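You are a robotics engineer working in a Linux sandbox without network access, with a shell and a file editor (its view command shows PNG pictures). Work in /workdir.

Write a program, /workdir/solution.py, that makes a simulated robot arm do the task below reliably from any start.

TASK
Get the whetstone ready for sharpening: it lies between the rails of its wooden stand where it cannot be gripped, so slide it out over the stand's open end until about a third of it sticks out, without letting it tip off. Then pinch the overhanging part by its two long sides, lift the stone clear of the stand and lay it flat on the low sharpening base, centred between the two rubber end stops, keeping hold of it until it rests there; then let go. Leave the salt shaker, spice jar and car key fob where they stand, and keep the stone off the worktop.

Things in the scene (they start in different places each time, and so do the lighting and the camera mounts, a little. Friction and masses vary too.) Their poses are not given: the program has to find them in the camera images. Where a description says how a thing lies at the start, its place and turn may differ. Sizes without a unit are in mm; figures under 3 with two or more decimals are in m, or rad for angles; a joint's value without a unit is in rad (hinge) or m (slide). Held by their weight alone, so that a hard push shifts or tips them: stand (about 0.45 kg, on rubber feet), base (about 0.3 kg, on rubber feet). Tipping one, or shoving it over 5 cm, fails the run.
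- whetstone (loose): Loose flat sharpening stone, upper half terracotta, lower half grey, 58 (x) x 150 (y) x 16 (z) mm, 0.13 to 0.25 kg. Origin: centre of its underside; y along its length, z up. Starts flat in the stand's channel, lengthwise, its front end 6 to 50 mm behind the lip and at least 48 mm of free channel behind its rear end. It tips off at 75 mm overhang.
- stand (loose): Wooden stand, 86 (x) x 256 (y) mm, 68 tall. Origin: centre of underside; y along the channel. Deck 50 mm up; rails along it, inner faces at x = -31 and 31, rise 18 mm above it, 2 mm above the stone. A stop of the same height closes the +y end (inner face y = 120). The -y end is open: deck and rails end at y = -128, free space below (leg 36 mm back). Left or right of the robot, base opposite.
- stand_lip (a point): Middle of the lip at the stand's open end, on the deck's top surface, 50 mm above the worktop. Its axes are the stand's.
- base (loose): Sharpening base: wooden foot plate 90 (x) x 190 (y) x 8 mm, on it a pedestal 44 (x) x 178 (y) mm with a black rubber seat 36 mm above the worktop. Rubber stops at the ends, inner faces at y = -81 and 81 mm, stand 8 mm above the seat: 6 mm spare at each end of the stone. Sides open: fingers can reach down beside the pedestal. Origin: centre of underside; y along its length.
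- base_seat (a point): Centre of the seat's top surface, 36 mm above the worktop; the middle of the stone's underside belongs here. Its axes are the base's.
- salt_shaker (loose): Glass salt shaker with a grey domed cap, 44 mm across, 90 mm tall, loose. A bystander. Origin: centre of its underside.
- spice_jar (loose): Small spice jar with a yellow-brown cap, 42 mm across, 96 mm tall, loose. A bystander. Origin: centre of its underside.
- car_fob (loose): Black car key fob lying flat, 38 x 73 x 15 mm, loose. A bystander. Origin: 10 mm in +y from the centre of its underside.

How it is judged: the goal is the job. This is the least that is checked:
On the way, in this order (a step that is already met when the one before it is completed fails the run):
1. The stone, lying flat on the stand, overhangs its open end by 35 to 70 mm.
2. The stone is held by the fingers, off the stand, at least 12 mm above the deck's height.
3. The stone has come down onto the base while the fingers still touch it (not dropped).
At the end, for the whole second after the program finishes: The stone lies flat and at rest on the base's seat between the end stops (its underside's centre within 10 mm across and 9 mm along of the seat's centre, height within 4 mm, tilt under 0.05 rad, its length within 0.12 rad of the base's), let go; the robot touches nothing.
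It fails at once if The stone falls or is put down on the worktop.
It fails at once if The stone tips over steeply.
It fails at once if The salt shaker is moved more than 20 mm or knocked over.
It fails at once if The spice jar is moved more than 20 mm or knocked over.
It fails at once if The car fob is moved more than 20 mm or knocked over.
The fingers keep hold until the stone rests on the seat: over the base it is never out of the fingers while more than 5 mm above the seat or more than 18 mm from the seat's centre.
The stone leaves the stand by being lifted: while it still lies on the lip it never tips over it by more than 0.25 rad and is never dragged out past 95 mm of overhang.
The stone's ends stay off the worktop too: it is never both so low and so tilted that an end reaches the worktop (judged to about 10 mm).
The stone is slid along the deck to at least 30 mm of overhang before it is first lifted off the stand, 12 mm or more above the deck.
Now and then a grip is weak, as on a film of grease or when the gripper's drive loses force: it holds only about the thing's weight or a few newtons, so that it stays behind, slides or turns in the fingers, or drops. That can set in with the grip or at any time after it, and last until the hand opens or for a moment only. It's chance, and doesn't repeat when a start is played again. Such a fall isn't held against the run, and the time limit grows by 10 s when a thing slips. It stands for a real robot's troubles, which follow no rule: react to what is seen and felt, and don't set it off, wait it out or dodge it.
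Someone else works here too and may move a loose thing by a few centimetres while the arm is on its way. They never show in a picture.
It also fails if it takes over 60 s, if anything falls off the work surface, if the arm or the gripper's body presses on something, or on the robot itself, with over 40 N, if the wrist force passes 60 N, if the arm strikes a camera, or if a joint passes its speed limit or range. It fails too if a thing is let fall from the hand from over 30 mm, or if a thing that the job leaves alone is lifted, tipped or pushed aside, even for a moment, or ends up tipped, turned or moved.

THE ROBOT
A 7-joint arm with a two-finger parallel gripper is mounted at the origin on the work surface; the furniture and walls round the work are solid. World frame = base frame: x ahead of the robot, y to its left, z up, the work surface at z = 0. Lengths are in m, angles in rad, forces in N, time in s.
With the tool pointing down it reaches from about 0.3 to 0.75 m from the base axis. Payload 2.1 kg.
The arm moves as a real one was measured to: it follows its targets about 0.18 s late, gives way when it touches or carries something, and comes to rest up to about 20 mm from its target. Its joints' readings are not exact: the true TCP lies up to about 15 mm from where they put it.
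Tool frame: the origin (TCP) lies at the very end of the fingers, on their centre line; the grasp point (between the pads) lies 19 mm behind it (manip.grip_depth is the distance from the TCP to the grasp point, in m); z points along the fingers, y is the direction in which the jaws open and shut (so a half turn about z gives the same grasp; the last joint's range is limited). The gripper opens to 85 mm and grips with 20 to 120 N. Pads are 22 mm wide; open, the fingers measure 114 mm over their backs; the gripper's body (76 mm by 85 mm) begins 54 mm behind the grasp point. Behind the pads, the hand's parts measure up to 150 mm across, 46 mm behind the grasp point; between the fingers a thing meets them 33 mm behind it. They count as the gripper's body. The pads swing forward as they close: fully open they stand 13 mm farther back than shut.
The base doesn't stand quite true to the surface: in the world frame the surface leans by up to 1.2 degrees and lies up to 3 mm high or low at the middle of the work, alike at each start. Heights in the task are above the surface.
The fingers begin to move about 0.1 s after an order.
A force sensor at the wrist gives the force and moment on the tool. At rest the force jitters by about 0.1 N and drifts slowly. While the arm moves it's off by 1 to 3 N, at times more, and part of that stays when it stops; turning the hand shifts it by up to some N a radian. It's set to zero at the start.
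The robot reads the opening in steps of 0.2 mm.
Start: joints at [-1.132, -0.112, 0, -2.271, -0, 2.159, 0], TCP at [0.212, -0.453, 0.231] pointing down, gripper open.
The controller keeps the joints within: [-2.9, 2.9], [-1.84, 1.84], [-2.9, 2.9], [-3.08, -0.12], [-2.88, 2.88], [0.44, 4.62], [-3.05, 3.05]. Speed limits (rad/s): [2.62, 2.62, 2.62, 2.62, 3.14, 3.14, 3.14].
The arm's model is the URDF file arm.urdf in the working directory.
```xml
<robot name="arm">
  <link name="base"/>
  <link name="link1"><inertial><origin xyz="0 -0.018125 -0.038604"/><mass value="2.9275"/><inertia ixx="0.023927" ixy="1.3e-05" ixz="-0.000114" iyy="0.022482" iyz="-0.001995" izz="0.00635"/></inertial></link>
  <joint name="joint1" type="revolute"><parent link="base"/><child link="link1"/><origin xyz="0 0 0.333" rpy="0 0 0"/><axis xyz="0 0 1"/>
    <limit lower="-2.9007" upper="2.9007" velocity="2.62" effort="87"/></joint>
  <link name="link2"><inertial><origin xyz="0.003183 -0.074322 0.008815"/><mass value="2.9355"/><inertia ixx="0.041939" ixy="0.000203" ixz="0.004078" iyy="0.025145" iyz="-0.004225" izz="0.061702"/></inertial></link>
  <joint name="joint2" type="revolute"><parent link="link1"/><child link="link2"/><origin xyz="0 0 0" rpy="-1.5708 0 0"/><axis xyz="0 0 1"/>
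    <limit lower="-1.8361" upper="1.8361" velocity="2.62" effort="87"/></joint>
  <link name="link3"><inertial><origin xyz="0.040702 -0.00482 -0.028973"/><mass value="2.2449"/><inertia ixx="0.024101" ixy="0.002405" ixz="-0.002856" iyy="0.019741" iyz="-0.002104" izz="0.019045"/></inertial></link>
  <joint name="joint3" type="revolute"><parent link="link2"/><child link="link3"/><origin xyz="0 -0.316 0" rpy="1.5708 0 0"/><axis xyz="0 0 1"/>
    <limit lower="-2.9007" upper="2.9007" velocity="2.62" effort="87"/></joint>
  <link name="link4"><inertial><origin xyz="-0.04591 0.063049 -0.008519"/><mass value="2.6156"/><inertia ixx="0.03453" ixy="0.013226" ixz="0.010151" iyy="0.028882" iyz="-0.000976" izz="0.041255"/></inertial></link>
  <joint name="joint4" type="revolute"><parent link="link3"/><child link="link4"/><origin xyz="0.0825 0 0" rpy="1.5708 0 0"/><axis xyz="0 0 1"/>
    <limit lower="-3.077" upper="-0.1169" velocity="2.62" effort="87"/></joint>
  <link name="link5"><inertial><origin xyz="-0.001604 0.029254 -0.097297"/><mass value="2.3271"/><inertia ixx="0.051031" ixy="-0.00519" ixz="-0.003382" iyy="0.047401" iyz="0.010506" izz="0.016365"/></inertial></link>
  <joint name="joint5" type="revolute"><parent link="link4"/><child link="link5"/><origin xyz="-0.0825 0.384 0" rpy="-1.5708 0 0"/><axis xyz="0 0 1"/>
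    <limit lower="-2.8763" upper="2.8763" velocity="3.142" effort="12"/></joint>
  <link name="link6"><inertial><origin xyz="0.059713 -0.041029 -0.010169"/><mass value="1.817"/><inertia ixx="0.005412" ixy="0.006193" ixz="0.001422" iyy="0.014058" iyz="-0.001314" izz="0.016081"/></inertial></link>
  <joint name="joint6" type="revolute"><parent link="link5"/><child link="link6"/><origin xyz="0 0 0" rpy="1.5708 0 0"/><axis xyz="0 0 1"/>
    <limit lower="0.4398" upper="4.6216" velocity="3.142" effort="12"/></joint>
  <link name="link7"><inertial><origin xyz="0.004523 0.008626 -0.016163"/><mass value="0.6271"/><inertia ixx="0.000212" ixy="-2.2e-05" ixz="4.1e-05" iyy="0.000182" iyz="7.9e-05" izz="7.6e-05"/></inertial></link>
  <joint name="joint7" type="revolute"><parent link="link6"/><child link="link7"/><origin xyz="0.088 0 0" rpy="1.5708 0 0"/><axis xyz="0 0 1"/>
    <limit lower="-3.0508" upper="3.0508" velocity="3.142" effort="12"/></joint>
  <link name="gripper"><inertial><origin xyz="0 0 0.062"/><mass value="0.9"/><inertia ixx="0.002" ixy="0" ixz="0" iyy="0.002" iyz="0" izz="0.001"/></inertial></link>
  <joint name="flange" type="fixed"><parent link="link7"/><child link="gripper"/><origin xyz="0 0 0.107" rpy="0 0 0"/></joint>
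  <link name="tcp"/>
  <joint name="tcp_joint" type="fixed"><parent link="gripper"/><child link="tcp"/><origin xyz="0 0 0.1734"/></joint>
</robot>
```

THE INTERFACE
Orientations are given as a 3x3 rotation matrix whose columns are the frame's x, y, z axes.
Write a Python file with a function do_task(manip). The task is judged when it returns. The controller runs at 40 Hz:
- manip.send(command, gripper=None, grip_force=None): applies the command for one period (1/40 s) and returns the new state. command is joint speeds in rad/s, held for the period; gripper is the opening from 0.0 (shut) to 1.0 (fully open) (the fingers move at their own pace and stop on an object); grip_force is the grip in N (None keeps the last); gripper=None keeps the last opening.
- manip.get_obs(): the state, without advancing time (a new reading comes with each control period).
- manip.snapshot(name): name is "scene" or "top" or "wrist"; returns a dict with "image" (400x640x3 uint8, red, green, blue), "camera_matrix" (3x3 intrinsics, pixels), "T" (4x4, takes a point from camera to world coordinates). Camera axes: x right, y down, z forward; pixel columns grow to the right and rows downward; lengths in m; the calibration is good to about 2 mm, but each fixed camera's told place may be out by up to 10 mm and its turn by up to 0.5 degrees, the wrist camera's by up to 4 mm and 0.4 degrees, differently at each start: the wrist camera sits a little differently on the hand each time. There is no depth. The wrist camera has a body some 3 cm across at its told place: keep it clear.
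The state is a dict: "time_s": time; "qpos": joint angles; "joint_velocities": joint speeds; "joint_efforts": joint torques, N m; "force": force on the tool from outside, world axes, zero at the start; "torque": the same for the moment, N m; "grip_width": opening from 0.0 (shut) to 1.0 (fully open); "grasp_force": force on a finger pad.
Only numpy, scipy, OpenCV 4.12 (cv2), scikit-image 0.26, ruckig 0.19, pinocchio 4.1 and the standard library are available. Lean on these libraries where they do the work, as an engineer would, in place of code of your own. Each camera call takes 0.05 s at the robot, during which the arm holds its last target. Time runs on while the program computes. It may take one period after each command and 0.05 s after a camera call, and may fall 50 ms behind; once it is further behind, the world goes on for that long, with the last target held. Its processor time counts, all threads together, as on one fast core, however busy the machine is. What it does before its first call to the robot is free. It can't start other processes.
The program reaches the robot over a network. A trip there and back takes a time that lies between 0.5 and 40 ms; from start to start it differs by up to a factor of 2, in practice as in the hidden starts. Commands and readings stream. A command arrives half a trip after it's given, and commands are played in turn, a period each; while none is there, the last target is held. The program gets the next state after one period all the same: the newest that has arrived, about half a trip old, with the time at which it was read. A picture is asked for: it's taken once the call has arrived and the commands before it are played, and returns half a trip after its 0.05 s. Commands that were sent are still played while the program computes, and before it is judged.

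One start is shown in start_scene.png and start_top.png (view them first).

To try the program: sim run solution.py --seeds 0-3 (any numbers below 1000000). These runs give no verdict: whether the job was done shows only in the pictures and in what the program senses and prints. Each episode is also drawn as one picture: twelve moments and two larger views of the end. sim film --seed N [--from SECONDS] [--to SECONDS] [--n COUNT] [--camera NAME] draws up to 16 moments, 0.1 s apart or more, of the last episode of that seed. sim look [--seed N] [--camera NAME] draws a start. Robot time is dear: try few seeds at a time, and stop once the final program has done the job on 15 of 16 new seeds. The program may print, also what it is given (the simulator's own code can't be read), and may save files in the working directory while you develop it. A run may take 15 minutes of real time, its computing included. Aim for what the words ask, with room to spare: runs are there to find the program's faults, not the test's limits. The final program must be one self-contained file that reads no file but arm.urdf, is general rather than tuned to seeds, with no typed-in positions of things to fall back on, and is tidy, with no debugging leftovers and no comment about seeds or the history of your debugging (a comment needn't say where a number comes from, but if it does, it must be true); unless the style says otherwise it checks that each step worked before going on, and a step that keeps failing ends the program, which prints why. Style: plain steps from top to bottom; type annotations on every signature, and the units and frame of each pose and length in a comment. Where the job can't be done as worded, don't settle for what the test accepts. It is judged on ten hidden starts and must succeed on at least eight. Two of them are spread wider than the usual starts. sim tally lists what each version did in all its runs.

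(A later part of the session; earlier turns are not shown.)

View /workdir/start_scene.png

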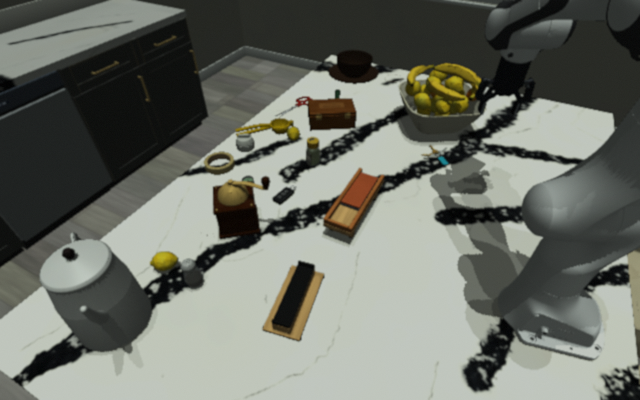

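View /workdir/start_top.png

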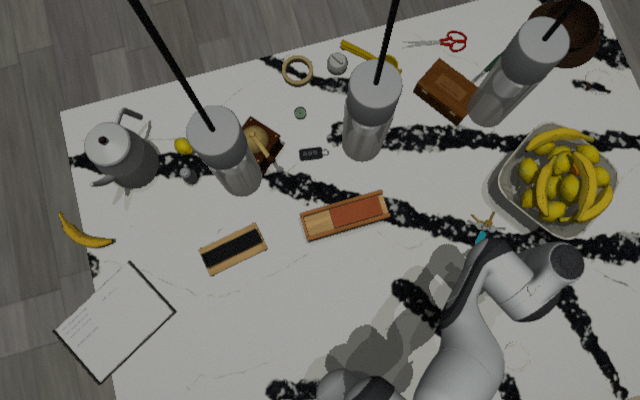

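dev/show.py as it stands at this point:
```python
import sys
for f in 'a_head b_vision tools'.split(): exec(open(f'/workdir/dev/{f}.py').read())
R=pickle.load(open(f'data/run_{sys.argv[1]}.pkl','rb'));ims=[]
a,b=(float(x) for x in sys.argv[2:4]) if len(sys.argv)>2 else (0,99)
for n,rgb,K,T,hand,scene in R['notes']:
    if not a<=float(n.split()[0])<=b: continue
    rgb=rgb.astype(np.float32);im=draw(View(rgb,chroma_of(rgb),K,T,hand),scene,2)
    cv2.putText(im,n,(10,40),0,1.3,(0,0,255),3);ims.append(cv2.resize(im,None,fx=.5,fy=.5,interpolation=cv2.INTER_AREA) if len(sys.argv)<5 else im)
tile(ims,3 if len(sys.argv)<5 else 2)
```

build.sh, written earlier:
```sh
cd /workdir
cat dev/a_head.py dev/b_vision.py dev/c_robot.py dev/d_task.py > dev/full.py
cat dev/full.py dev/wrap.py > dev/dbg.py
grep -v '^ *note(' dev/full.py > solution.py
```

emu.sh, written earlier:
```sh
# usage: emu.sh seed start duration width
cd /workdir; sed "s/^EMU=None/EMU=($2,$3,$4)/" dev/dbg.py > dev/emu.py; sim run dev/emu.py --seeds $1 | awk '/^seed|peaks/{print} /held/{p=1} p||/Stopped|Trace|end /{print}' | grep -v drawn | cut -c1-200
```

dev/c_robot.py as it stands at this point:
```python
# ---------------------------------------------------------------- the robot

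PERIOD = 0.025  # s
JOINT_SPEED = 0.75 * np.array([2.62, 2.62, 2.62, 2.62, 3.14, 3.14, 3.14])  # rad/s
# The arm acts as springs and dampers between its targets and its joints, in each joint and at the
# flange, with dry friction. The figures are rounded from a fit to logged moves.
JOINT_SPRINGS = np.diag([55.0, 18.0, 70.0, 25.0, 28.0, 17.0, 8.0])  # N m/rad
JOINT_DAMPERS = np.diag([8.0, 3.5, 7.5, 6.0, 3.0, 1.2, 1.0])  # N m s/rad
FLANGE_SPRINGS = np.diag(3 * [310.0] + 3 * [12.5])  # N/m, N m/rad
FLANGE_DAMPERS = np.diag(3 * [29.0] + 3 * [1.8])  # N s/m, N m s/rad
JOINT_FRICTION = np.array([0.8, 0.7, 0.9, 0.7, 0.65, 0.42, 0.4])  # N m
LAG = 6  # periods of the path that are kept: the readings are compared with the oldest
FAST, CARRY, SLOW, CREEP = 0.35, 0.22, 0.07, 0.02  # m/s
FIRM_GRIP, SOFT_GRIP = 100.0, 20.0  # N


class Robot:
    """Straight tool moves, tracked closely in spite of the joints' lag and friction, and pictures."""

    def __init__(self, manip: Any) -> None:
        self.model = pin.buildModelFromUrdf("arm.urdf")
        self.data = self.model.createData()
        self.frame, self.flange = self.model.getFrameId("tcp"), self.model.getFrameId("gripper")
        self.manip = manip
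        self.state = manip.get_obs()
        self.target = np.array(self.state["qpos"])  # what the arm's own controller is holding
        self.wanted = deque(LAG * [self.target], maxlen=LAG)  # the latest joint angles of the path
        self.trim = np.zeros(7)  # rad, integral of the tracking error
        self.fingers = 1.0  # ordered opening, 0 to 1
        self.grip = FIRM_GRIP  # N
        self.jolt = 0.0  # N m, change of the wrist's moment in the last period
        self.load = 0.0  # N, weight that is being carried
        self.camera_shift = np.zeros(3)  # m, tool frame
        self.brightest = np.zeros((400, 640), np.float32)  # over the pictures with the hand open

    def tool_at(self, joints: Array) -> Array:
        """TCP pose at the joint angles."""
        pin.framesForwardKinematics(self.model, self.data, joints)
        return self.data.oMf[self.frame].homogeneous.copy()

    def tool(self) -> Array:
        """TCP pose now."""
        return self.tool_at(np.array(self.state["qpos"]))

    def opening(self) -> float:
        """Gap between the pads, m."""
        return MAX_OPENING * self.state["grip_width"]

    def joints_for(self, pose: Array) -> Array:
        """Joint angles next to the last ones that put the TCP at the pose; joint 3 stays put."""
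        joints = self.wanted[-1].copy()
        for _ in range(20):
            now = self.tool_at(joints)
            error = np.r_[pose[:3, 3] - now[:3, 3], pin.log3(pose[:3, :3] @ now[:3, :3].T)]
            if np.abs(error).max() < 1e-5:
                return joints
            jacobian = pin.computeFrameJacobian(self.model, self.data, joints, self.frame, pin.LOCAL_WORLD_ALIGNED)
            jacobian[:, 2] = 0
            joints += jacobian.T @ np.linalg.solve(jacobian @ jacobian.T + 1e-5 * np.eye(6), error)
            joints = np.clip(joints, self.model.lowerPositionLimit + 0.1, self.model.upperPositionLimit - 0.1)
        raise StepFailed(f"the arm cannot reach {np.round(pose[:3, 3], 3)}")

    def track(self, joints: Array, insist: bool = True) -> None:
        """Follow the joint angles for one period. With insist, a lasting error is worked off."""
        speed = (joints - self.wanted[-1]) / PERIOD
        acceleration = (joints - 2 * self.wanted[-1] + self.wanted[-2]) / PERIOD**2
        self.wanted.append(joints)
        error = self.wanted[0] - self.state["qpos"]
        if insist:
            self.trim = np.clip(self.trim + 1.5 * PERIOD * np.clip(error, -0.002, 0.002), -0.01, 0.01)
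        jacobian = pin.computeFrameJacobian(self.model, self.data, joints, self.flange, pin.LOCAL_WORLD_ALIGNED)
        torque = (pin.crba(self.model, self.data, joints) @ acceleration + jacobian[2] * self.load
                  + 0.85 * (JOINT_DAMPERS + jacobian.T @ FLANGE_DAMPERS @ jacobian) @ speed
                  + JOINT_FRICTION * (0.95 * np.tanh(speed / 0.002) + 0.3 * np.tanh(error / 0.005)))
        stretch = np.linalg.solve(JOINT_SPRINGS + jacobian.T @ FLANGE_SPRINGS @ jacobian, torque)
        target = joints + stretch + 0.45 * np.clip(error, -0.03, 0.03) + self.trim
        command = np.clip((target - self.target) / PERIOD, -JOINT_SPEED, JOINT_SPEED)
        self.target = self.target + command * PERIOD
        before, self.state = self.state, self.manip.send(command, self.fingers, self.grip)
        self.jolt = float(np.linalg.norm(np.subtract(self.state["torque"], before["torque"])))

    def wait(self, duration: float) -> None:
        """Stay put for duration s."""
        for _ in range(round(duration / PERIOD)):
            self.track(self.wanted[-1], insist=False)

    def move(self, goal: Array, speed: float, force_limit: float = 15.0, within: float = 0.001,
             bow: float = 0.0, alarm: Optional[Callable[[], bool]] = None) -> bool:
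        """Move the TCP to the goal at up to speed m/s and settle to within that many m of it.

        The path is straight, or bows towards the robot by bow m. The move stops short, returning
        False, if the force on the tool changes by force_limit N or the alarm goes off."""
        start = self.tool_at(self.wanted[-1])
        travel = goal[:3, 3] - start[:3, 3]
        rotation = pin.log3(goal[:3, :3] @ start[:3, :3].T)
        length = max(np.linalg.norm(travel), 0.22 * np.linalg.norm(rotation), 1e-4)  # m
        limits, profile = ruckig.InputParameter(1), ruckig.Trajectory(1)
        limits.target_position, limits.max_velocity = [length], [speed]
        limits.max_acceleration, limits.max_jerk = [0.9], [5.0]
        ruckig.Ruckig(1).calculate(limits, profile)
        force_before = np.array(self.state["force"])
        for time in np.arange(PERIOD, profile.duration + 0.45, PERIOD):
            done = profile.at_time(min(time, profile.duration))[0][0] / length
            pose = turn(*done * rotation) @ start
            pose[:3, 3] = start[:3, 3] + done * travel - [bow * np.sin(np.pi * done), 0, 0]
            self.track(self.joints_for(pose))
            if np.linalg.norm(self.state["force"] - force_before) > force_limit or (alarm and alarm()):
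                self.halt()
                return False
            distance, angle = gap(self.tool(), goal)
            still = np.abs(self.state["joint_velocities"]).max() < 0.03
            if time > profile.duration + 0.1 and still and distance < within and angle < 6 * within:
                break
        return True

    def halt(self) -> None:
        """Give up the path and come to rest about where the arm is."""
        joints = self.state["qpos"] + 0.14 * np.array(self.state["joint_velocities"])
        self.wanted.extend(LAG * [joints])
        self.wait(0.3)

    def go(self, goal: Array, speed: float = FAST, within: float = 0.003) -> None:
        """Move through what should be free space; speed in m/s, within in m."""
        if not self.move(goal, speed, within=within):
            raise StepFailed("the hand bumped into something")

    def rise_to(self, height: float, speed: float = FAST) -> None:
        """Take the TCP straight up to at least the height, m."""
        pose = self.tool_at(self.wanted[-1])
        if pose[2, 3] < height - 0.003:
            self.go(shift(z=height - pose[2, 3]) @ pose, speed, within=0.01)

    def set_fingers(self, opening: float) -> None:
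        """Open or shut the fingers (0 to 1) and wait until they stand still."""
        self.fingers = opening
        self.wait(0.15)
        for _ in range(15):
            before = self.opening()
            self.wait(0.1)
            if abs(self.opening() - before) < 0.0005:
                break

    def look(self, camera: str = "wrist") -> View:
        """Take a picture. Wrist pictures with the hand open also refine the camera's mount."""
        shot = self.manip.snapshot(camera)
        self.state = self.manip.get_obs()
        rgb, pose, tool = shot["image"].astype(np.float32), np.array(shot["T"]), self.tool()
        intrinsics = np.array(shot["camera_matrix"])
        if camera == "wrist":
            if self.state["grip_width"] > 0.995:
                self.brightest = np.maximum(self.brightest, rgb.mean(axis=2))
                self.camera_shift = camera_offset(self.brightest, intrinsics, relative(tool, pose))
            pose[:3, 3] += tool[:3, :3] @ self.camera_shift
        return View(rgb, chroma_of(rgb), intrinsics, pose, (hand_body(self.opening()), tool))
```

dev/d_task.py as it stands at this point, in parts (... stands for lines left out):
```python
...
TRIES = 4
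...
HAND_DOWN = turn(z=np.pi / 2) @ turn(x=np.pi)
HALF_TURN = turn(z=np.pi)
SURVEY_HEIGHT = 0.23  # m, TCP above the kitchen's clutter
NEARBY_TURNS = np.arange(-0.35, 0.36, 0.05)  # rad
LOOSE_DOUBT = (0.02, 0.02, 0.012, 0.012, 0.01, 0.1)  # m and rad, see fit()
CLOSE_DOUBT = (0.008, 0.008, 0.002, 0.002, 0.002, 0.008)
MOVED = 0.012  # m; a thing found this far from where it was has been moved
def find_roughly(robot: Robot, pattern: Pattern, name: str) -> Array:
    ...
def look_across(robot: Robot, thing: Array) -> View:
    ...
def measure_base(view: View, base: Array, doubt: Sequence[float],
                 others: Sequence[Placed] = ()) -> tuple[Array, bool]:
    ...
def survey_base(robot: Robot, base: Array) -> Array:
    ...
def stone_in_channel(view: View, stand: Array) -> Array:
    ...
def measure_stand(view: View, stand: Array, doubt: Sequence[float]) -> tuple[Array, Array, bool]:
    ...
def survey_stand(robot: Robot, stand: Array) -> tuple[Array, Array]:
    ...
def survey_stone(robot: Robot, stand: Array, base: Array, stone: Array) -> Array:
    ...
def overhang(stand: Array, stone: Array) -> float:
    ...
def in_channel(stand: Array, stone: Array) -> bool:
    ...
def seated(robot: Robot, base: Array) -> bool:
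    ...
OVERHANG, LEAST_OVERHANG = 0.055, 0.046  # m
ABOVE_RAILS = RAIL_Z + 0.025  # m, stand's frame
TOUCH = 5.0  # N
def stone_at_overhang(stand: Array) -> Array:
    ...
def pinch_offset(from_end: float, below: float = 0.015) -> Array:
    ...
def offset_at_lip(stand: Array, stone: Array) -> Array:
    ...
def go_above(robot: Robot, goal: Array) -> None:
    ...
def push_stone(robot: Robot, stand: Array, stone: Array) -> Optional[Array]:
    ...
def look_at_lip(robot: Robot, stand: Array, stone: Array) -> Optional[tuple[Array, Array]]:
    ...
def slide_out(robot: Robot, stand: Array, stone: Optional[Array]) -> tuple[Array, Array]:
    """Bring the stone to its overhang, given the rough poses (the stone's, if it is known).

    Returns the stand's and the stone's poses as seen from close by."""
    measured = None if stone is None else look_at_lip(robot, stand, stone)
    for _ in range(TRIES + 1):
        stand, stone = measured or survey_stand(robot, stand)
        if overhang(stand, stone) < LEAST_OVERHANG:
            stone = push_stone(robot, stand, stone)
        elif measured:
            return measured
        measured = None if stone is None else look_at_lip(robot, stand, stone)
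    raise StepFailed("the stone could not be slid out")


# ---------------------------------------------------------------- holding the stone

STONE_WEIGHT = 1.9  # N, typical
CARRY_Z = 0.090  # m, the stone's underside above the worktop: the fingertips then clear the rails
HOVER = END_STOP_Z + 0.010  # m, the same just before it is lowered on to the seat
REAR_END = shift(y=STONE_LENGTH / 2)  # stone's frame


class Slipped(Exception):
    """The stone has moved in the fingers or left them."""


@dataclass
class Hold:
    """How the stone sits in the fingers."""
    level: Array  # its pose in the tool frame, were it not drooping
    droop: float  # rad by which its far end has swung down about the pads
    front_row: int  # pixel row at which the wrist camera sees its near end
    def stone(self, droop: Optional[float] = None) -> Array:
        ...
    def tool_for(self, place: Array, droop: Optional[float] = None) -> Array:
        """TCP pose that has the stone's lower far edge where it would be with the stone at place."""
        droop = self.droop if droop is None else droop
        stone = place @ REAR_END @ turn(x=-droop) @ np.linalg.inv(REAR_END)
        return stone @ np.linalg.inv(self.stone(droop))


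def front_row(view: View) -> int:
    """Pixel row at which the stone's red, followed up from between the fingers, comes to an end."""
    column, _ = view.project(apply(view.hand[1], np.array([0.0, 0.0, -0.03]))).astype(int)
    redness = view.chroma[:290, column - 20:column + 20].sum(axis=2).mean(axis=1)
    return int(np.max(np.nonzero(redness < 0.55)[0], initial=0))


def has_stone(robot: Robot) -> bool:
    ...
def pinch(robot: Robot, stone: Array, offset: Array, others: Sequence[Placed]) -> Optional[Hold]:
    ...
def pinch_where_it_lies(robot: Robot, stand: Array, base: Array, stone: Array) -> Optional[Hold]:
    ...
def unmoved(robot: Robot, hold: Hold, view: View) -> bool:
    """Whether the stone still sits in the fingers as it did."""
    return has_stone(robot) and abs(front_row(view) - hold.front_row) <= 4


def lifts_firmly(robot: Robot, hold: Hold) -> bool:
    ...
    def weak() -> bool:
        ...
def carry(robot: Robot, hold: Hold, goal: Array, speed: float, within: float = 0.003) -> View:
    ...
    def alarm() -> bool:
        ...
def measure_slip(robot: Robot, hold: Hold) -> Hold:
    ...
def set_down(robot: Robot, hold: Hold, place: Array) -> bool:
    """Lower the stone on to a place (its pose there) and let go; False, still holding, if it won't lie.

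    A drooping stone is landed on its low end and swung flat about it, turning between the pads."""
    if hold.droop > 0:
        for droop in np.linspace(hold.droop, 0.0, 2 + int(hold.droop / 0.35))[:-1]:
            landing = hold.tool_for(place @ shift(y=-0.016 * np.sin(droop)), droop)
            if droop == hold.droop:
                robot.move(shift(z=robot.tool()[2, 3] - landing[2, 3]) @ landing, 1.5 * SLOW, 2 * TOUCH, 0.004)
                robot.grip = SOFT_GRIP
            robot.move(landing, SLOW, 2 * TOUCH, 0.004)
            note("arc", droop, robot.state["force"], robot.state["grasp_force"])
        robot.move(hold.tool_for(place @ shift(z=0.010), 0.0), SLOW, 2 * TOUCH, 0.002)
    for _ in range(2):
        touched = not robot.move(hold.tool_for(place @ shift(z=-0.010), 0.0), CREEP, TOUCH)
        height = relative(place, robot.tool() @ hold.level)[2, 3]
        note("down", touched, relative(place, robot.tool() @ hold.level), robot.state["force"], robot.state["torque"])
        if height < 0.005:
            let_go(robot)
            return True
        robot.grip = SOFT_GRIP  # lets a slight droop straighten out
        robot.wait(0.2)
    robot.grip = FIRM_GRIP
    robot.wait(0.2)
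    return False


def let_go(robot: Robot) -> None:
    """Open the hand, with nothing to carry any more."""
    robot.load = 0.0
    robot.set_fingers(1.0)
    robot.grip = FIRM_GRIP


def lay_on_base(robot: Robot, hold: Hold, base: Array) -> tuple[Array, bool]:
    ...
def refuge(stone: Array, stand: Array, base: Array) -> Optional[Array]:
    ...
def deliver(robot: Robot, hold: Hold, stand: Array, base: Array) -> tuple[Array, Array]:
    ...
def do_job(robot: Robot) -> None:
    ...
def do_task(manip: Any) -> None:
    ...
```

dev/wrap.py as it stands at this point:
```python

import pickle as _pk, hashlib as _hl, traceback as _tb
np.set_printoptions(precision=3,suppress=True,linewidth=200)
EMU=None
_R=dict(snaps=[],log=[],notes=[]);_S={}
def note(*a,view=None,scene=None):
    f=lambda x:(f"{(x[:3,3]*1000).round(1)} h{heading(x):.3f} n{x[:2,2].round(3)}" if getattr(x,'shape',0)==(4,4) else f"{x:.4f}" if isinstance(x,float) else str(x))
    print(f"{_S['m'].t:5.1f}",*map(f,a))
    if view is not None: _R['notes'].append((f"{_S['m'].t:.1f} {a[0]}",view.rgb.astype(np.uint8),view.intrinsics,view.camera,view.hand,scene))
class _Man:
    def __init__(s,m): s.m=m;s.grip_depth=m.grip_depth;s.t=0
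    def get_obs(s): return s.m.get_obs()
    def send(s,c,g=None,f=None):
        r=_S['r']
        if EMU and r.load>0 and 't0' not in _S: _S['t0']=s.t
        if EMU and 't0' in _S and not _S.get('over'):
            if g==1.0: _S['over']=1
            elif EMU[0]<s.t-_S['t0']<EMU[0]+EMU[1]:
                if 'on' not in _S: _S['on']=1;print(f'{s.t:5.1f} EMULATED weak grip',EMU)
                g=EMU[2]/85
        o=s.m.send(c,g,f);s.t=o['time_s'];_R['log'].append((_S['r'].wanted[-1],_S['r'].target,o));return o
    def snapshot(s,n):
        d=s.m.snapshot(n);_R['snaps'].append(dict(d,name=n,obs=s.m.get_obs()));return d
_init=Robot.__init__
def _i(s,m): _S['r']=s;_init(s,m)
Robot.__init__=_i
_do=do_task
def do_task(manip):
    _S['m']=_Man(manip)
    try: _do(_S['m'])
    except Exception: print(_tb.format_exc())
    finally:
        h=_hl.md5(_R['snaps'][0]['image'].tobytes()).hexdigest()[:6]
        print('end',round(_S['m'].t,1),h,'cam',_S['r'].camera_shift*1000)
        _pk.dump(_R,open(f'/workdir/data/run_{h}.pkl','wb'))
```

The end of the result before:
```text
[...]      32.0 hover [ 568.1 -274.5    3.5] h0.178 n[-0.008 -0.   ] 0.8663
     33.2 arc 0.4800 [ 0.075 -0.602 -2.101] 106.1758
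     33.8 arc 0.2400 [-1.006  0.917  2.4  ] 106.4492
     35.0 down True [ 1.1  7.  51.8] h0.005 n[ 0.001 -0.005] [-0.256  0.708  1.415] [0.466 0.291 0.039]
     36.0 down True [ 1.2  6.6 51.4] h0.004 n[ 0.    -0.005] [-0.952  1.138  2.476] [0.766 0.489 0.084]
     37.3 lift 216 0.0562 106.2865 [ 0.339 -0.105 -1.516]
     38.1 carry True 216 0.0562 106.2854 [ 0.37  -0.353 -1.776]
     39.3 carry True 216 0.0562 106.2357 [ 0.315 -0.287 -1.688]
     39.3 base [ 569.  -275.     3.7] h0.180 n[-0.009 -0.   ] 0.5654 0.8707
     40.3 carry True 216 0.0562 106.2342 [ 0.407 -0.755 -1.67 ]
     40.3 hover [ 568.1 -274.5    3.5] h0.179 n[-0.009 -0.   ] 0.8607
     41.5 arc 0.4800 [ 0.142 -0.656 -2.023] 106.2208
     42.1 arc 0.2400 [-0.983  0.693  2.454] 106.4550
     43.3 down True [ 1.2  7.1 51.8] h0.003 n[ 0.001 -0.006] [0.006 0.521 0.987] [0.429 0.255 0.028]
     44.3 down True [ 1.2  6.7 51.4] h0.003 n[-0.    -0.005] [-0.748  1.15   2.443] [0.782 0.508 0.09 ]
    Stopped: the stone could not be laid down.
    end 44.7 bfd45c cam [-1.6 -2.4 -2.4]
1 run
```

```bash
cd /workdir; python3 - <<'E'
import pickle,numpy as np
for h,a,b in(('bfd45c',19.6,20.4),('fd2ef8',24.6,25.4)):
    L=pickle.load(open(f'data/run_{h}.pkl','rb'))['log']
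    for l in L:
        o=l[2]
        if a<o['time_s']<b: print(round(o['time_s'],2),round(o['grasp_force']),round(o['grip_width']*85,1),o['force'].round(1),o['torque'].round(2))
    print()
E
python3 dev/show.py bfd45c 19 24.5
```

View /workdir/m.png

```text
19.62 106 56.2 [ 0.1 -1.1 -1.3] [-0.19  0.07 -0.  ]
19.64 106 56.2 [-0.  -1.1 -1. ] [-0.21  0.08  0.  ]
19.67 106 56.2 [ 0.2 -0.7 -1.9] [-0.24  0.07 -0.  ]
19.69 106 56.2 [ 0.7 -0.7 -1.2] [-0.26  0.08 -0.  ]
19.72 106 56.2 [ 1.2 -1.  -1.9] [-0.28  0.07 -0.01]
19.74 106 56.2 [ 0.2 -0.9 -2.3] [-0.31  0.07 -0.02]
19.77 106 56.2 [ 0.5 -1.5 -1.7] [-0.32  0.05 -0.  ]
19.79 106 56.2 [-0.  -2.  -1.7] [-0.31  0.07 -0.  ]
19.82 67 56.9 [ 0.1 -1.7 -0.5] [-0.3   0.07 -0.  ]
19.84 12 57.7 [ 0.6 -1.3 -1. ] [-0.27  0.06 -0.01]
19.87 6 57.9 [ 0.6 -1.4 -1.4] [-0.24  0.06 -0.01]
19.89 5 57.9 [ 0.2 -1.  -1.6] [-0.19  0.06 -0.02]
19.92 5 57.9 [ 0.5 -0.5 -1.7] [-0.11  0.03 -0.02]
19.94 5 57.9 [ 0.5 -0.  -1.9] [-0.07  0.04 -0.01]
19.97 4 57.9 [ 0.2 -0.4 -2. ] [-0.1   0.06 -0.01]
19.99 3 57.9 [ 0.2 -0.6 -1.3] [-0.08  0.07 -0.01]
20.02 1 57.9 [-0.1 -0.6 -1.3] [-0.08  0.17  0.05]
20.04 3 57.9 [ 1.  -0.  -1.9] [ 0.05 -0.21 -0.11]
20.07 4 57.9 [-1.4  0.2 -1.8] [-0.05  0.47  0.07]
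20.09 2 57.9 [ 0.9 -0.4 -1.7] [-0.14 -0.01  0.  ]
20.12 20 57.4 [ 0.4  0.  -0.7] [0.07 0.07 0.01]
20.14 107 56.2 [-0.4  0.8  0.5] [0.38 0.33 0.05]

24.62 106 56.2 [-0.4 -0.8 -1.5] [-0.12  0.08 -0.03]
24.65 106 56.2 [-0.4 -0.7 -1.8] [-0.11  0.1  -0.04]
24.68 106 56.2 [-0.3 -0.5 -1.4] [-0.08  0.07 -0.03]
24.7 106 56.2 [-0.7 -0.5 -1.5] [-0.07  0.08 -0.03]
24.73 106 56.2 [-1.  -0.1 -1.3] [-0.05  0.1  -0.03]
24.75 106 56.2 [-0.9  0.3 -1.4] [-0.02  0.1  -0.03]
24.77 106 56.2 [-1.2  0.6 -1.3] [ 0.01  0.11 -0.02]
24.8 106 56.2 [-1.7  0.4 -1.4] [ 0.02  0.12 -0.03]
24.82 106 56.2 [-1.4  0.9 -1. ] [ 0.05  0.13 -0.03]
24.85 106 56.2 [-1.4  1.2 -1.8] [ 0.05  0.16 -0.02]
24.88 105 56.2 [-0.8  0.9 -1.8] [ 0.04  0.13 -0.03]
24.9 82 56.5 [-0.3  1.2 -1.1] [ 0.05  0.14 -0.02]
24.93 34 57.2 [-0.1  0.3 -0.8] [ 0.04  0.13 -0.01]
24.95 17 57.5 [-0.3  0.3 -1.1] [ 0.03  0.12 -0.03]
24.98 110 56.0 [-0.1 -0.1 -1.2] [ 0.08  0.1  -0.02]
25.0 110 56.0 [-0.3 -1.  -1.7] [-0.03  0.11 -0.03]
25.02 110 56.0 [ 0.1 -0.5 -1.6] [-0.07  0.11 -0.02]
25.05 110 56.0 [ 1.  -2.3 -1.6] [-0.32 -0.11 -0.04]
25.07 110 56.0 [ 1.2 -2.2 -1.4] [-0.37 -0.04 -0.03]
25.1 110 56.0 [ 1.1 -2.  -1.5] [-0.39  0.   -0.04]
25.12 110 56.0 [-0.3 -2.8 -0.6] [-0.41  0.16 -0.03]
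25.15 110 56.0 [-0.1 -3.  -1.2] [-0.41  0.06 -0.04]
25.18 110 56.0 [-0.5 -2.8 -1.5] [-0.39  0.09 -0.04]
25.2 110 56.0 [-0.7 -1.6 -1. ] [-0.29  0.11 -0.04]
25.23 110 56.0 [-0.2 -2.  -1.2] [-0.28  0.07 -0.04]
25.33 110 56.0 [-0.6 -0.9 -0.6] [-0.09  0.09 -0.03]
25.36 110 56.0 [-0.8  0.1 -0.8] [-0.07  0.08 -0.02]
25.38 110 56.0 [-0.2 -0.2 -1.3] [-0.04  0.09 -0.02]
```

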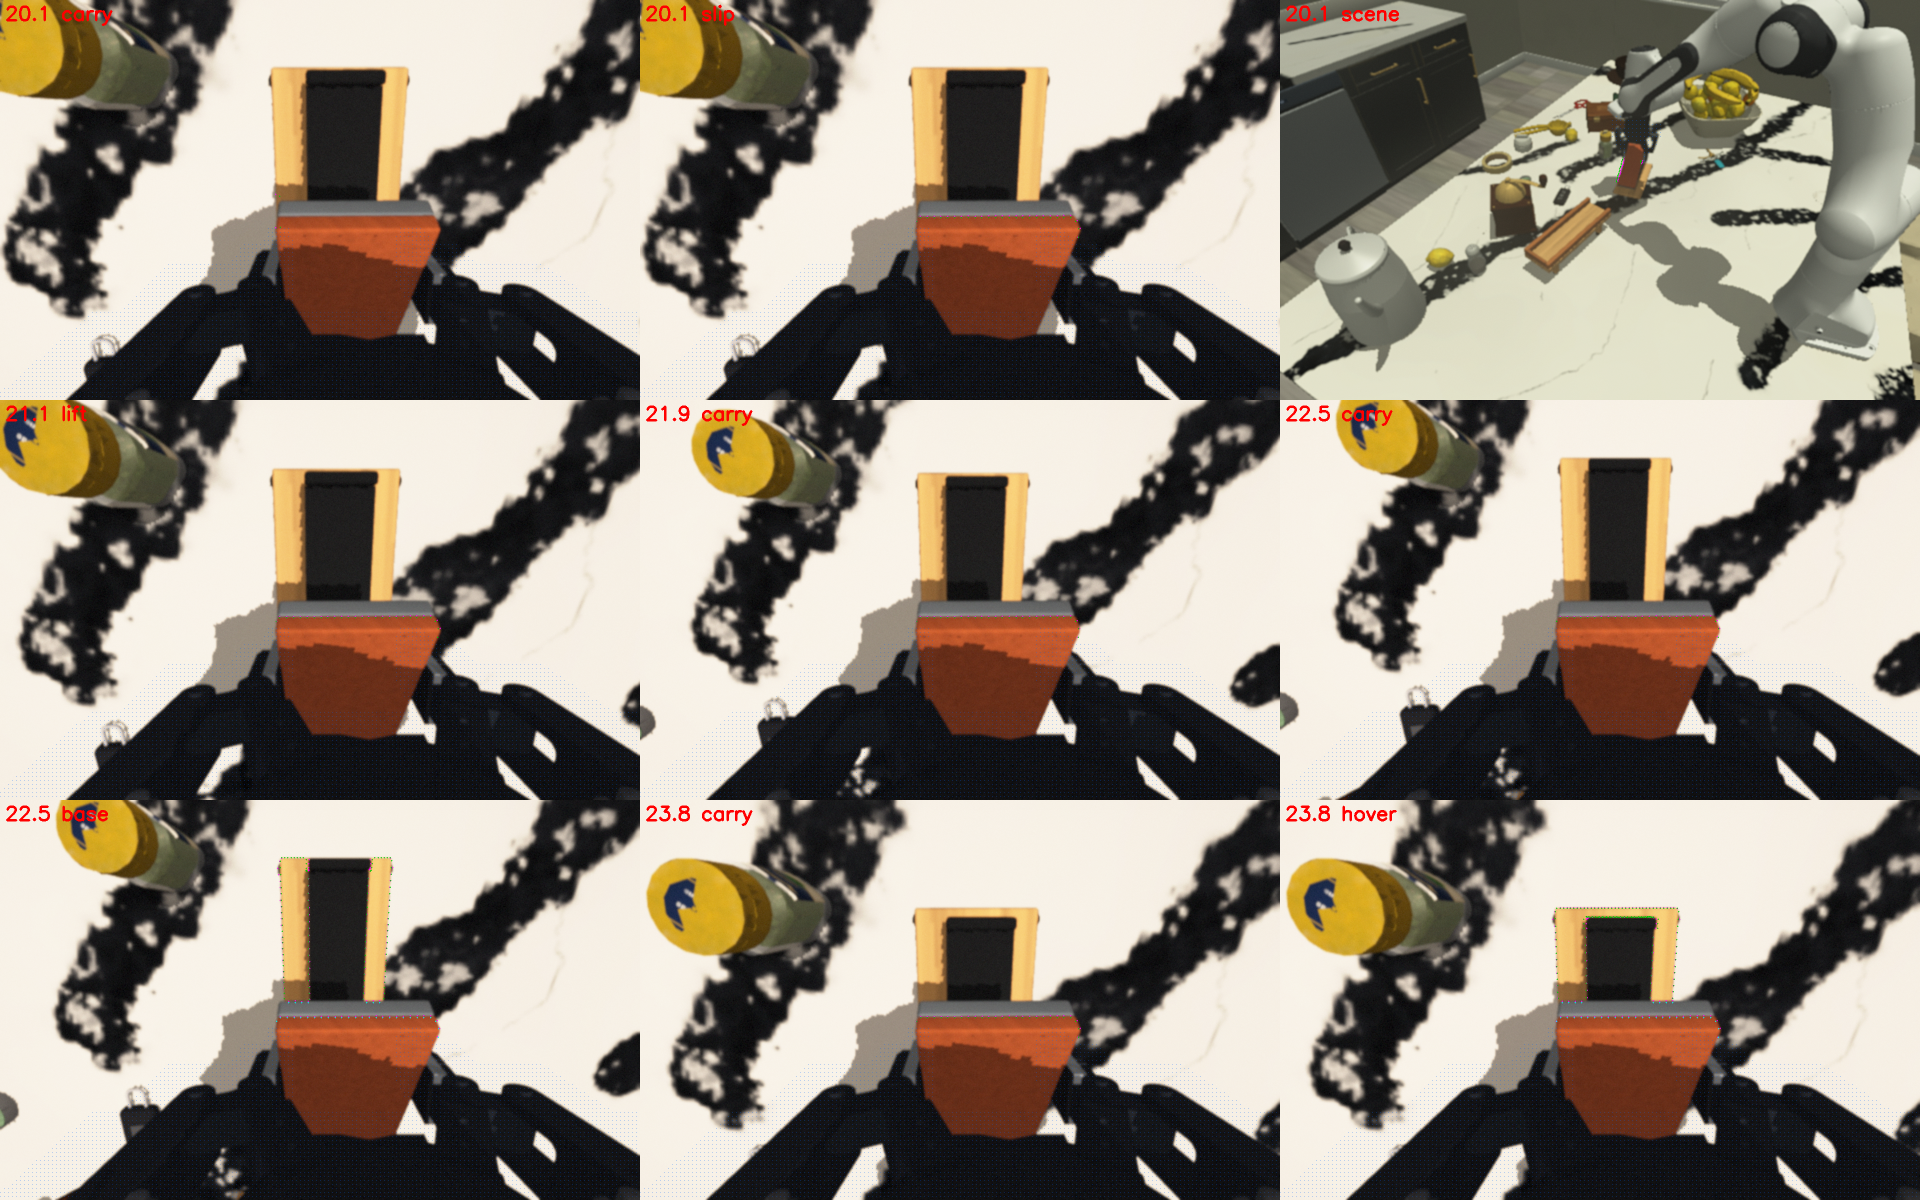

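```bash
cd /workdir; python3 - <<'E'
s=open('dev/c_robot.py').read()
s=s.replace("FIRM_GRIP, SOFT_GRIP = 100.0, 20.0","FIRM_GRIP, SOFT_GRIP = 100.0, 16.0").replace("self.fingers, self.grip)","self.fingers, FIRM_GRIP)").replace("        self.grip = FIRM_GRIP  # N\n","")
s=s.replace('''    def look(''','''    def ease_grip(self) -> None:
        """Open the fingers by a hair, until what they hold can turn between the pads."""
        opening = self.opening() + 0.0008  # m
        for _ in range(8):
            if self.state["grasp_force"] < SOFT_GRIP:
                break
            opening += 0.00015
            self.fingers = opening / MAX_OPENING
            self.wait(0.175)

    def look(''')
open('dev/c_robot.py','w').write(s)
s=open('dev/d_task.py').read()
s=s.replace("robot.grip = SOFT_GRIP\n","robot.ease_grip()\n").replace("""        robot.grip = SOFT_GRIP  # lets a slight droop straighten out
        robot.wait(0.2)
    robot.grip = FIRM_GRIP
    robot.wait(0.2)
""","""        robot.ease_grip()  # lets a slight droop straighten out
    robot.set_fingers(0.0)
""").replace("    robot.grip = FIRM_GRIP\n","")
s=s.replace("front_row: int ","front_row: float ").replace("def front_row(view: View) -> int:","def front_row(view: View) -> float:")
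s=s.replace("    return int(np.max(np.nonzero(redness < 0.55)[0], initial=0))","""    row = int(np.max(np.nonzero(redness < 0.55)[0], initial=0))
    return float(np.interp(0.55, redness[row:row + 2], np.arange(290)[row:row + 2]))""").replace("hold.front_row) <= 4","hold.front_row) < 2.2").replace("END_STOP_Z + 0.010","END_STOP_Z + 0.012")
open('dev/d_task.py','w').write(s)
s=open('dev/wrap.py').read()
s=s.replace("g=EMU[2]/85","g=max(g,EMU[2]/85)")
open('dev/wrap.py','w').write(s)
E
sh dev/build.sh; sh dev/emu.sh 10 2.6 0.3 57.8 & sleep 3; cp dev/emu.py /tmp/e1.py; wait;  sh dev/emu.sh 2 2.2 99 57.9;  sh dev/emu.sh 7 2.6 99 57.9
```

```text
seed 10: ran (33.06 s, 1.6 s of it while the program computed)
  peaks (forces smoothed over 0.04 s; joint_speed as a share of its limit): {'wrist_N': 7.3, 'joint_speed': 0.55}
     17.0 held [ 39.   -0.3 -14. ] h-1.570 n[-0.  0.] 0.9643 192.5440 [ 0.744 -0.316  1.225] 106.0327
     17.7 lift 192.6390 0.0562 106.0594 [ 0.549 -0.335 -1.704]
     18.4 carry True 192.6614 0.0562 106.0660 [ 0.345 -0.574 -1.56 ]
     19.7 EMULATED weak grip (2.6, 0.3, 57.8)
     20.1 carry False 216.1730 0.0562 106.9359 [-0.349  1.053  0.292]
     20.1 slip 0.4800 [ 40.5  -0.3 -14. ] h-1.570 n[-0.  0.] 1301.4610 [ 551.9 -174.7   42.4] h0.177 n[-0.088  0.455]
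     20.1 scene
     21.0 lift 216.7071 0.0562 107.3347 [ 0.284 -0.475 -1.73 ]
     21.8 carry True 216.6714 0.0562 107.3178 [ 0.162 -0.374 -1.763]
     22.4 carry True 216.6638 0.0562 107.3111 [ 0.718 -0.205 -1.601]
     22.4 base [ 568.9 -275.     3.6] h0.180 n[-0.006 -0.   ] 0.5594 0.9018
     23.7 carry True 216.7130 0.0562 107.3163 [ 0.456 -0.315 -1.963]
     23.7 hover [ 568.1 -274.6    3.6] h0.180 n[-0.007 -0.   ] 0.8694
     25.6 arc 0.4800 [ 0.66  -0.407 -1.935] 10.0655
     26.7 arc 0.2400 [ 1.167 -1.543  0.476] 7.7146
     28.2 down True [ 0.9 -0.4  1.5] h-0.000 n[-0.002  0.003] [-1.364 -0.621  2.907] [-0.044  0.461  0.071]
     31.6 seated? [ 0.9 -3.9  0.9] h-0.002 n[-0.  0.] 0.9906
    The stone lies on the seat.
    end 31.6 bfd45c cam [-1.6 -2.4 -2.4]
1 run
seed 2: ran (61.21 s, 2.68 s of it while the program computed)
  peaks (forces smoothed over 0.04 s; joint_speed as a share of its limit): {'wrist_N': 18.62, 'joint_speed': 0.56}; upsets: ['base was moved 19 mm at 16.5 s']
     17.0 held [ 41.    0.  -14.7] h-1.571 n[-0. -0.] 1.0000 201.4587 [-0.225  0.553  1.792] 105.9547
     18.1 lift 201.5367 0.0562 106.0485 [ 0.051  0.101 -1.82 ]
     18.7 carry True 201.5829 0.0562 106.0363 [ 0.191  0.065 -1.676]
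     19.3 EMULATED weak grip (2.2, 99, 57.9)
     19.7 carry False 156.8746 0.0579 0.0000 [ 0.201 -0.417  0.212]
     19.7 slip 0.0000 [ 23.    0.  -14.7] h-1.571 n[-0. -0.] 595.1018 [453.7 120.7  94.4] h-0.216 n[-0.012  0.002]
     19.7 scene
     20.3 lift 127.9599 0.0579 0.0000 [-0.11   0.156 -0.377]
     20.3 slip 0.0000 [ 15.5   0.  -14.7] h-1.571 n[-0. -0.] 556.9313 [450.7 118.7  94.4] h-0.204 n[-0.012  0.002]
     20.3 scene
     20.3 refuge None
     20.9 carry True 127.9231 0.0579 0.0000 [-0.141  0.235 -0.045]
     22.0 carry True 289.0000 0.0579 0.0000 [-0.26  -0.202  0.032]
     22.0 slip 1.0500 [ 47.    0.  -14.7] h-1.571 n[-0. -0.] -169.4329 [482.6   0.3  -6.7] h-0.233 n[0.183 0.848]
     22.0 scene
     22.6 lift 289.0000 0.0579 0.0000 [-0.183  0.023 -0.016]
     22.6 refuge [346.1 -73.2   3.5] h-0.220 n[-0.008  0.002]
     24.8 arc 1.0500 [-0.43   0.148 -0.145] 0.0000
     25.6 arc 0.7875 [-0.591  0.384  0.182] 0.0000
     26.4 arc 0.5250 [-0.68  0.01 -0.42] 0.0000
     27.2 arc 0.2625 [-0.111  0.24  -0.286] 0.0000
     28.8 down True [ 0.8 -0.2  7.5] h-0.000 n[-0.006  0.001] [-3.524  1.853  6.199] [0.439 0.848 0.042]
     29.3 down True [ 0.7 -0.3  7.4] h-0.000 n[-0.009  0.001] [-2.64   1.733  4.782] [0.481 0.622 0.063]
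     30.0 carry False 289.0000 0.0579 0.0000 [-0.368 -0.174 -0.162]
     31.8 carry True 289.0000 0.0579 0.0000 [-0.326  0.121 -0.084]
     33.2 carry True 289.0000 0.0579 0.0000 [-0.531  0.035 -0.006]
     33.2 base [480.9 -88.4   4. ] h-0.220 n[-0.008  0.002] 0.8802 0.9301
     33.9 carry True 289.0000 0.0579 0.0000 [-0.393  0.072 -0.329]
     33.9 base [480.9 -88.6   4.1] h-0.221 n[-0.009  0.002] 0.8476 0.9086
     35.2 carry True 289.0000 0.0579 0.0000 [-0.501  0.257 -0.14 ]
     35.2 hover [480.3 -88.5   3.8] h-0.218 n[-0.009  0.002] 0.9161
     36.5 arc 1.0500 [-0.683  0.143 -0.14 ] 0.0000
     37.3 arc 0.7875 [-0.225  0.171 -0.15 ] 0.0000
     38.1 arc 0.5250 [-0.275 -0.121 -0.053] 0.0000
     38.9 arc 0.2625 [-0.485  0.226  0.035] 0.0000
     40.8 down False [ -0.1  -0.1 -10.1] h0.001 n[-0.     0.001] [-0.758  0.207 -0.171] [-0.034  0.1   -0.002]
     44.1 seated? [ 7.1 -8.2  0. ] h0.002 n[0. 0.] 0.1675
     44.5 survey stone [440.   26.9  33.8] h-0.409 n[0. 0.] 0.6912
     46.0 stone [437.9  38.    3.4] h-0.425 n[0.009 0.016] [(0.86, 752), (0.85, 750), (0.86, 748), (0.86, 749), (0.86, 751)]
     49.1 above pinch 0.7442 [-5.3  6.8  0.5] h0.011 n[-0.  0.]
     50.6 held [35.9  0.2  3.6] h-1.571 n[-0. -0.] 0.7000 180.8936 [ 0.286 -0.245  5.057] 107.2367
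     51.3 lift 180.9624 0.0543 105.3437 [-0.501  0.39  -2.362]
     52.4 carry True 180.9949 0.0543 105.3556 [-0.002  0.178 -2.055]
     53.5 carry True 181.0496 0.0543 105.3436 [-0.13   0.414 -2.127]
     53.5 base [480.7 -87.6   3. ] h-0.230 n[-0.01   0.002] 0.4138 0.6183
     54.8 carry True 181.0649 0.0543 105.3583 [-0.496  0.262 -1.854]
     54.8 hover [480.2 -87.5   2.8] h-0.227 n[-0.01   0.002] 0.8707
     56.2 down True [0.2 1.4 3.1] h-0.000 n[ 0.001 -0.   ] [-1.796  0.831  1.782] [0.031 0.459 0.018]
     59.6 seated? [-1.   2.5  0.5] h0.013 n[-0. -0.] 1.0000
    The stone lies on the seat.
    end 59.6 61abcd cam [-2.4  0.8 -1.2]
1 run
seed 7: ran (55.99 s, 3.91 s of it while the program computed)
  peaks (forces smoothed over 0.04 s; joint_speed as a share of its limit): {'wrist_N': 8.03, 'joint_speed': 0.5}
     18.0 held [ 40.    0.1 -13.5] h-1.571 n[-0. -0.] 0.9818 189.4608 [-1.659 -0.165  3.529] 106.4301
     18.7 lift 189.5462 0.0560 106.0877 [-0.529 -0.358 -1.884]
     19.4 carry True 189.5431 0.0560 106.1308 [-0.751 -0.15  -2.192]
     20.6 EMULATED weak grip (2.6, 99, 57.9)
     21.0 carry False 224.0888 0.0579 2.2148 [-0.337  1.892 -0.622]
     21.0 slip 0.5400 [ 47.5   0.1 -13.5] h-1.571 n[-0. -0.] 1067.6388 [517.1  28.8  36.1] h0.013 n[-0.02   0.511]
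     21.0 scene
     21.7 lift 215.3632 0.0579 1.5683 [-0.38   0.421 -0.447]
     21.7 slip 0.4200 [ 43.    0.1 -13.5] h-1.571 n[-0. -0.] 1354.5086 [517.1  26.7  50.5] h0.004 n[-0.014  0.405]
     21.7 scene
     21.7 refuge [ 495.9 -275.4   51.8] h-0.130 n[-0.005 -0.001]
     25.0 arc 0.4200 [-0.375 -0.011 -0.077] 0.0000
     25.7 arc 0.2100 [-0.612 -0.356  0.29 ] 0.0000
     27.5 down False [ 0.2  0.3 -9.5] h-0.000 n[-0.  0.] [-0.53  -0.423  0.248] [-0.09   0.061  0.017]
     29.6 stand [ 510.8 -168.4    1.6] h-0.131 n[-0.005 -0.001] 0.7349 [ -0.  -59.6  50. ] h0.003 n[-0. -0.] 0.6984 0.0066
     30.9 stand [ 513.2 -168.6    3. ] h-0.119 n[-0.005 -0.001] 0.9000 [ -0. -22.  50.] h-0.001 n[0. 0.] 0.0000 -0.0310
     33.7 survey stand [ 513.4 -171.7    1.6] h3.010 n[0. 0.] 0.6575
     33.7 stand [ 515.9 -166.1    3.5] h3.021 n[-0.005 -0.001] 0.6510 [ -0.  -80.3  50.1] h0.002 n[-0. -0.] 0.1614 0.0273
     34.5 survey stand [ 515.2 -172.     3.5] h3.021 n[0. 0.] 0.6563
     34.5 stand [ 515.9 -165.9    3.8] h3.020 n[-0.005 -0.001] 0.6653 [  0.5 -78.7  50.4] h0.002 n[-0. -0.] 0.3375 0.0257
     35.1 survey stand [ 515.2 -171.8    3.8] h3.020 n[0. 0.] 0.6526
     35.1 stand [ 515.8 -165.9    3.7] h3.021 n[-0.005 -0.   ] 0.6706 [  0.5 -78.7  50. ] h0.001 n[-0. -0.] 0.3540 0.0257
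     38.2 stand [ 513.  -165.6    3.5] h3.021 n[-0.005 -0.   ] 0.6404 [  0.  -75.4  50. ] h0.000 n[ 0. -0.] 0.1600 0.0224
     40.9 survey stand [ 515.1 -171.9    3.7] h3.021 n[0. 0.] 0.6510
     40.9 stand [ 515.9 -165.9    3.8] h3.021 n[-0.006 -0.001] 0.6733 [  0.4 -78.6  49.9] h0.001 n[-0. -0.] 0.3772 0.0256
     44.0 stand [ 513.1 -165.5    3.3] h3.020 n[-0.006 -0.001] 0.6517 [  0.  -74.8  50. ] h0.000 n[ 0. -0.] 0.1600 0.0218
     46.8 survey stand [ 515.2 -171.8    3.8] h3.021 n[0. 0.] 0.6529
     46.8 stand [ 515.9 -165.9    3.6] h3.020 n[-0.005 -0.001] 0.6693 [  0.3 -78.6  50. ] h0.001 n[-0. -0.] 0.3563 0.0256
     49.9 stand [ 513.  -165.6    3.3] h3.020 n[-0.005 -0.001] 0.6404 [ -0.  -75.1  50. ] h0.000 n[0. 0.] 0.1200 0.0221
     52.6 survey stand [ 515.2 -171.9    3.6] h3.020 n[0. 0.] 0.6537
     52.6 stand [ 515.9 -166.     3.5] h3.020 n[-0.006 -0.   ] 0.6773 [  0.4 -78.5  49.9] h0.002 n[-0. -0.] 0.3438 0.0255
     53.1 survey stand [ 515.2 -172.     3.5] h3.020 n[0. 0.] 0.6524
     53.1 stand [ 516.  -165.9    3.5] h3.019 n[-0.006 -0.   ] 0.6733 [  0.6 -78.5  49.9] h0.002 n[-0. -0.] 0.3438 0.0255
     53.7 survey stand [ 515.2 -171.9    3.5] h3.019 n[0. 0.] 0.6533
     53.7 stand [ 515.9 -166.     3.4] h3.020 n[-0.006 -0.001] 0.6746 [  0.7 -78.6  50.3] h0.001 n[-0. -0.] 0.3473 0.0256
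     54.2 survey stand [ 515.2 -172.     3.4] h3.020 n[0. 0.] 0.6533
     54.2 stand [ 515.9 -166.     3.5] h3.020 n[-0.005 -0.   ] 0.6653 [  0.3 -78.6  50.2] h0.002 n[-0.  0.] 0.3395 0.0256
    Stopped: the stand and the stone cannot be made out from above.
    end 54.2 f04783 cam [ 0.4 -1.2  0.4]
1 run
```

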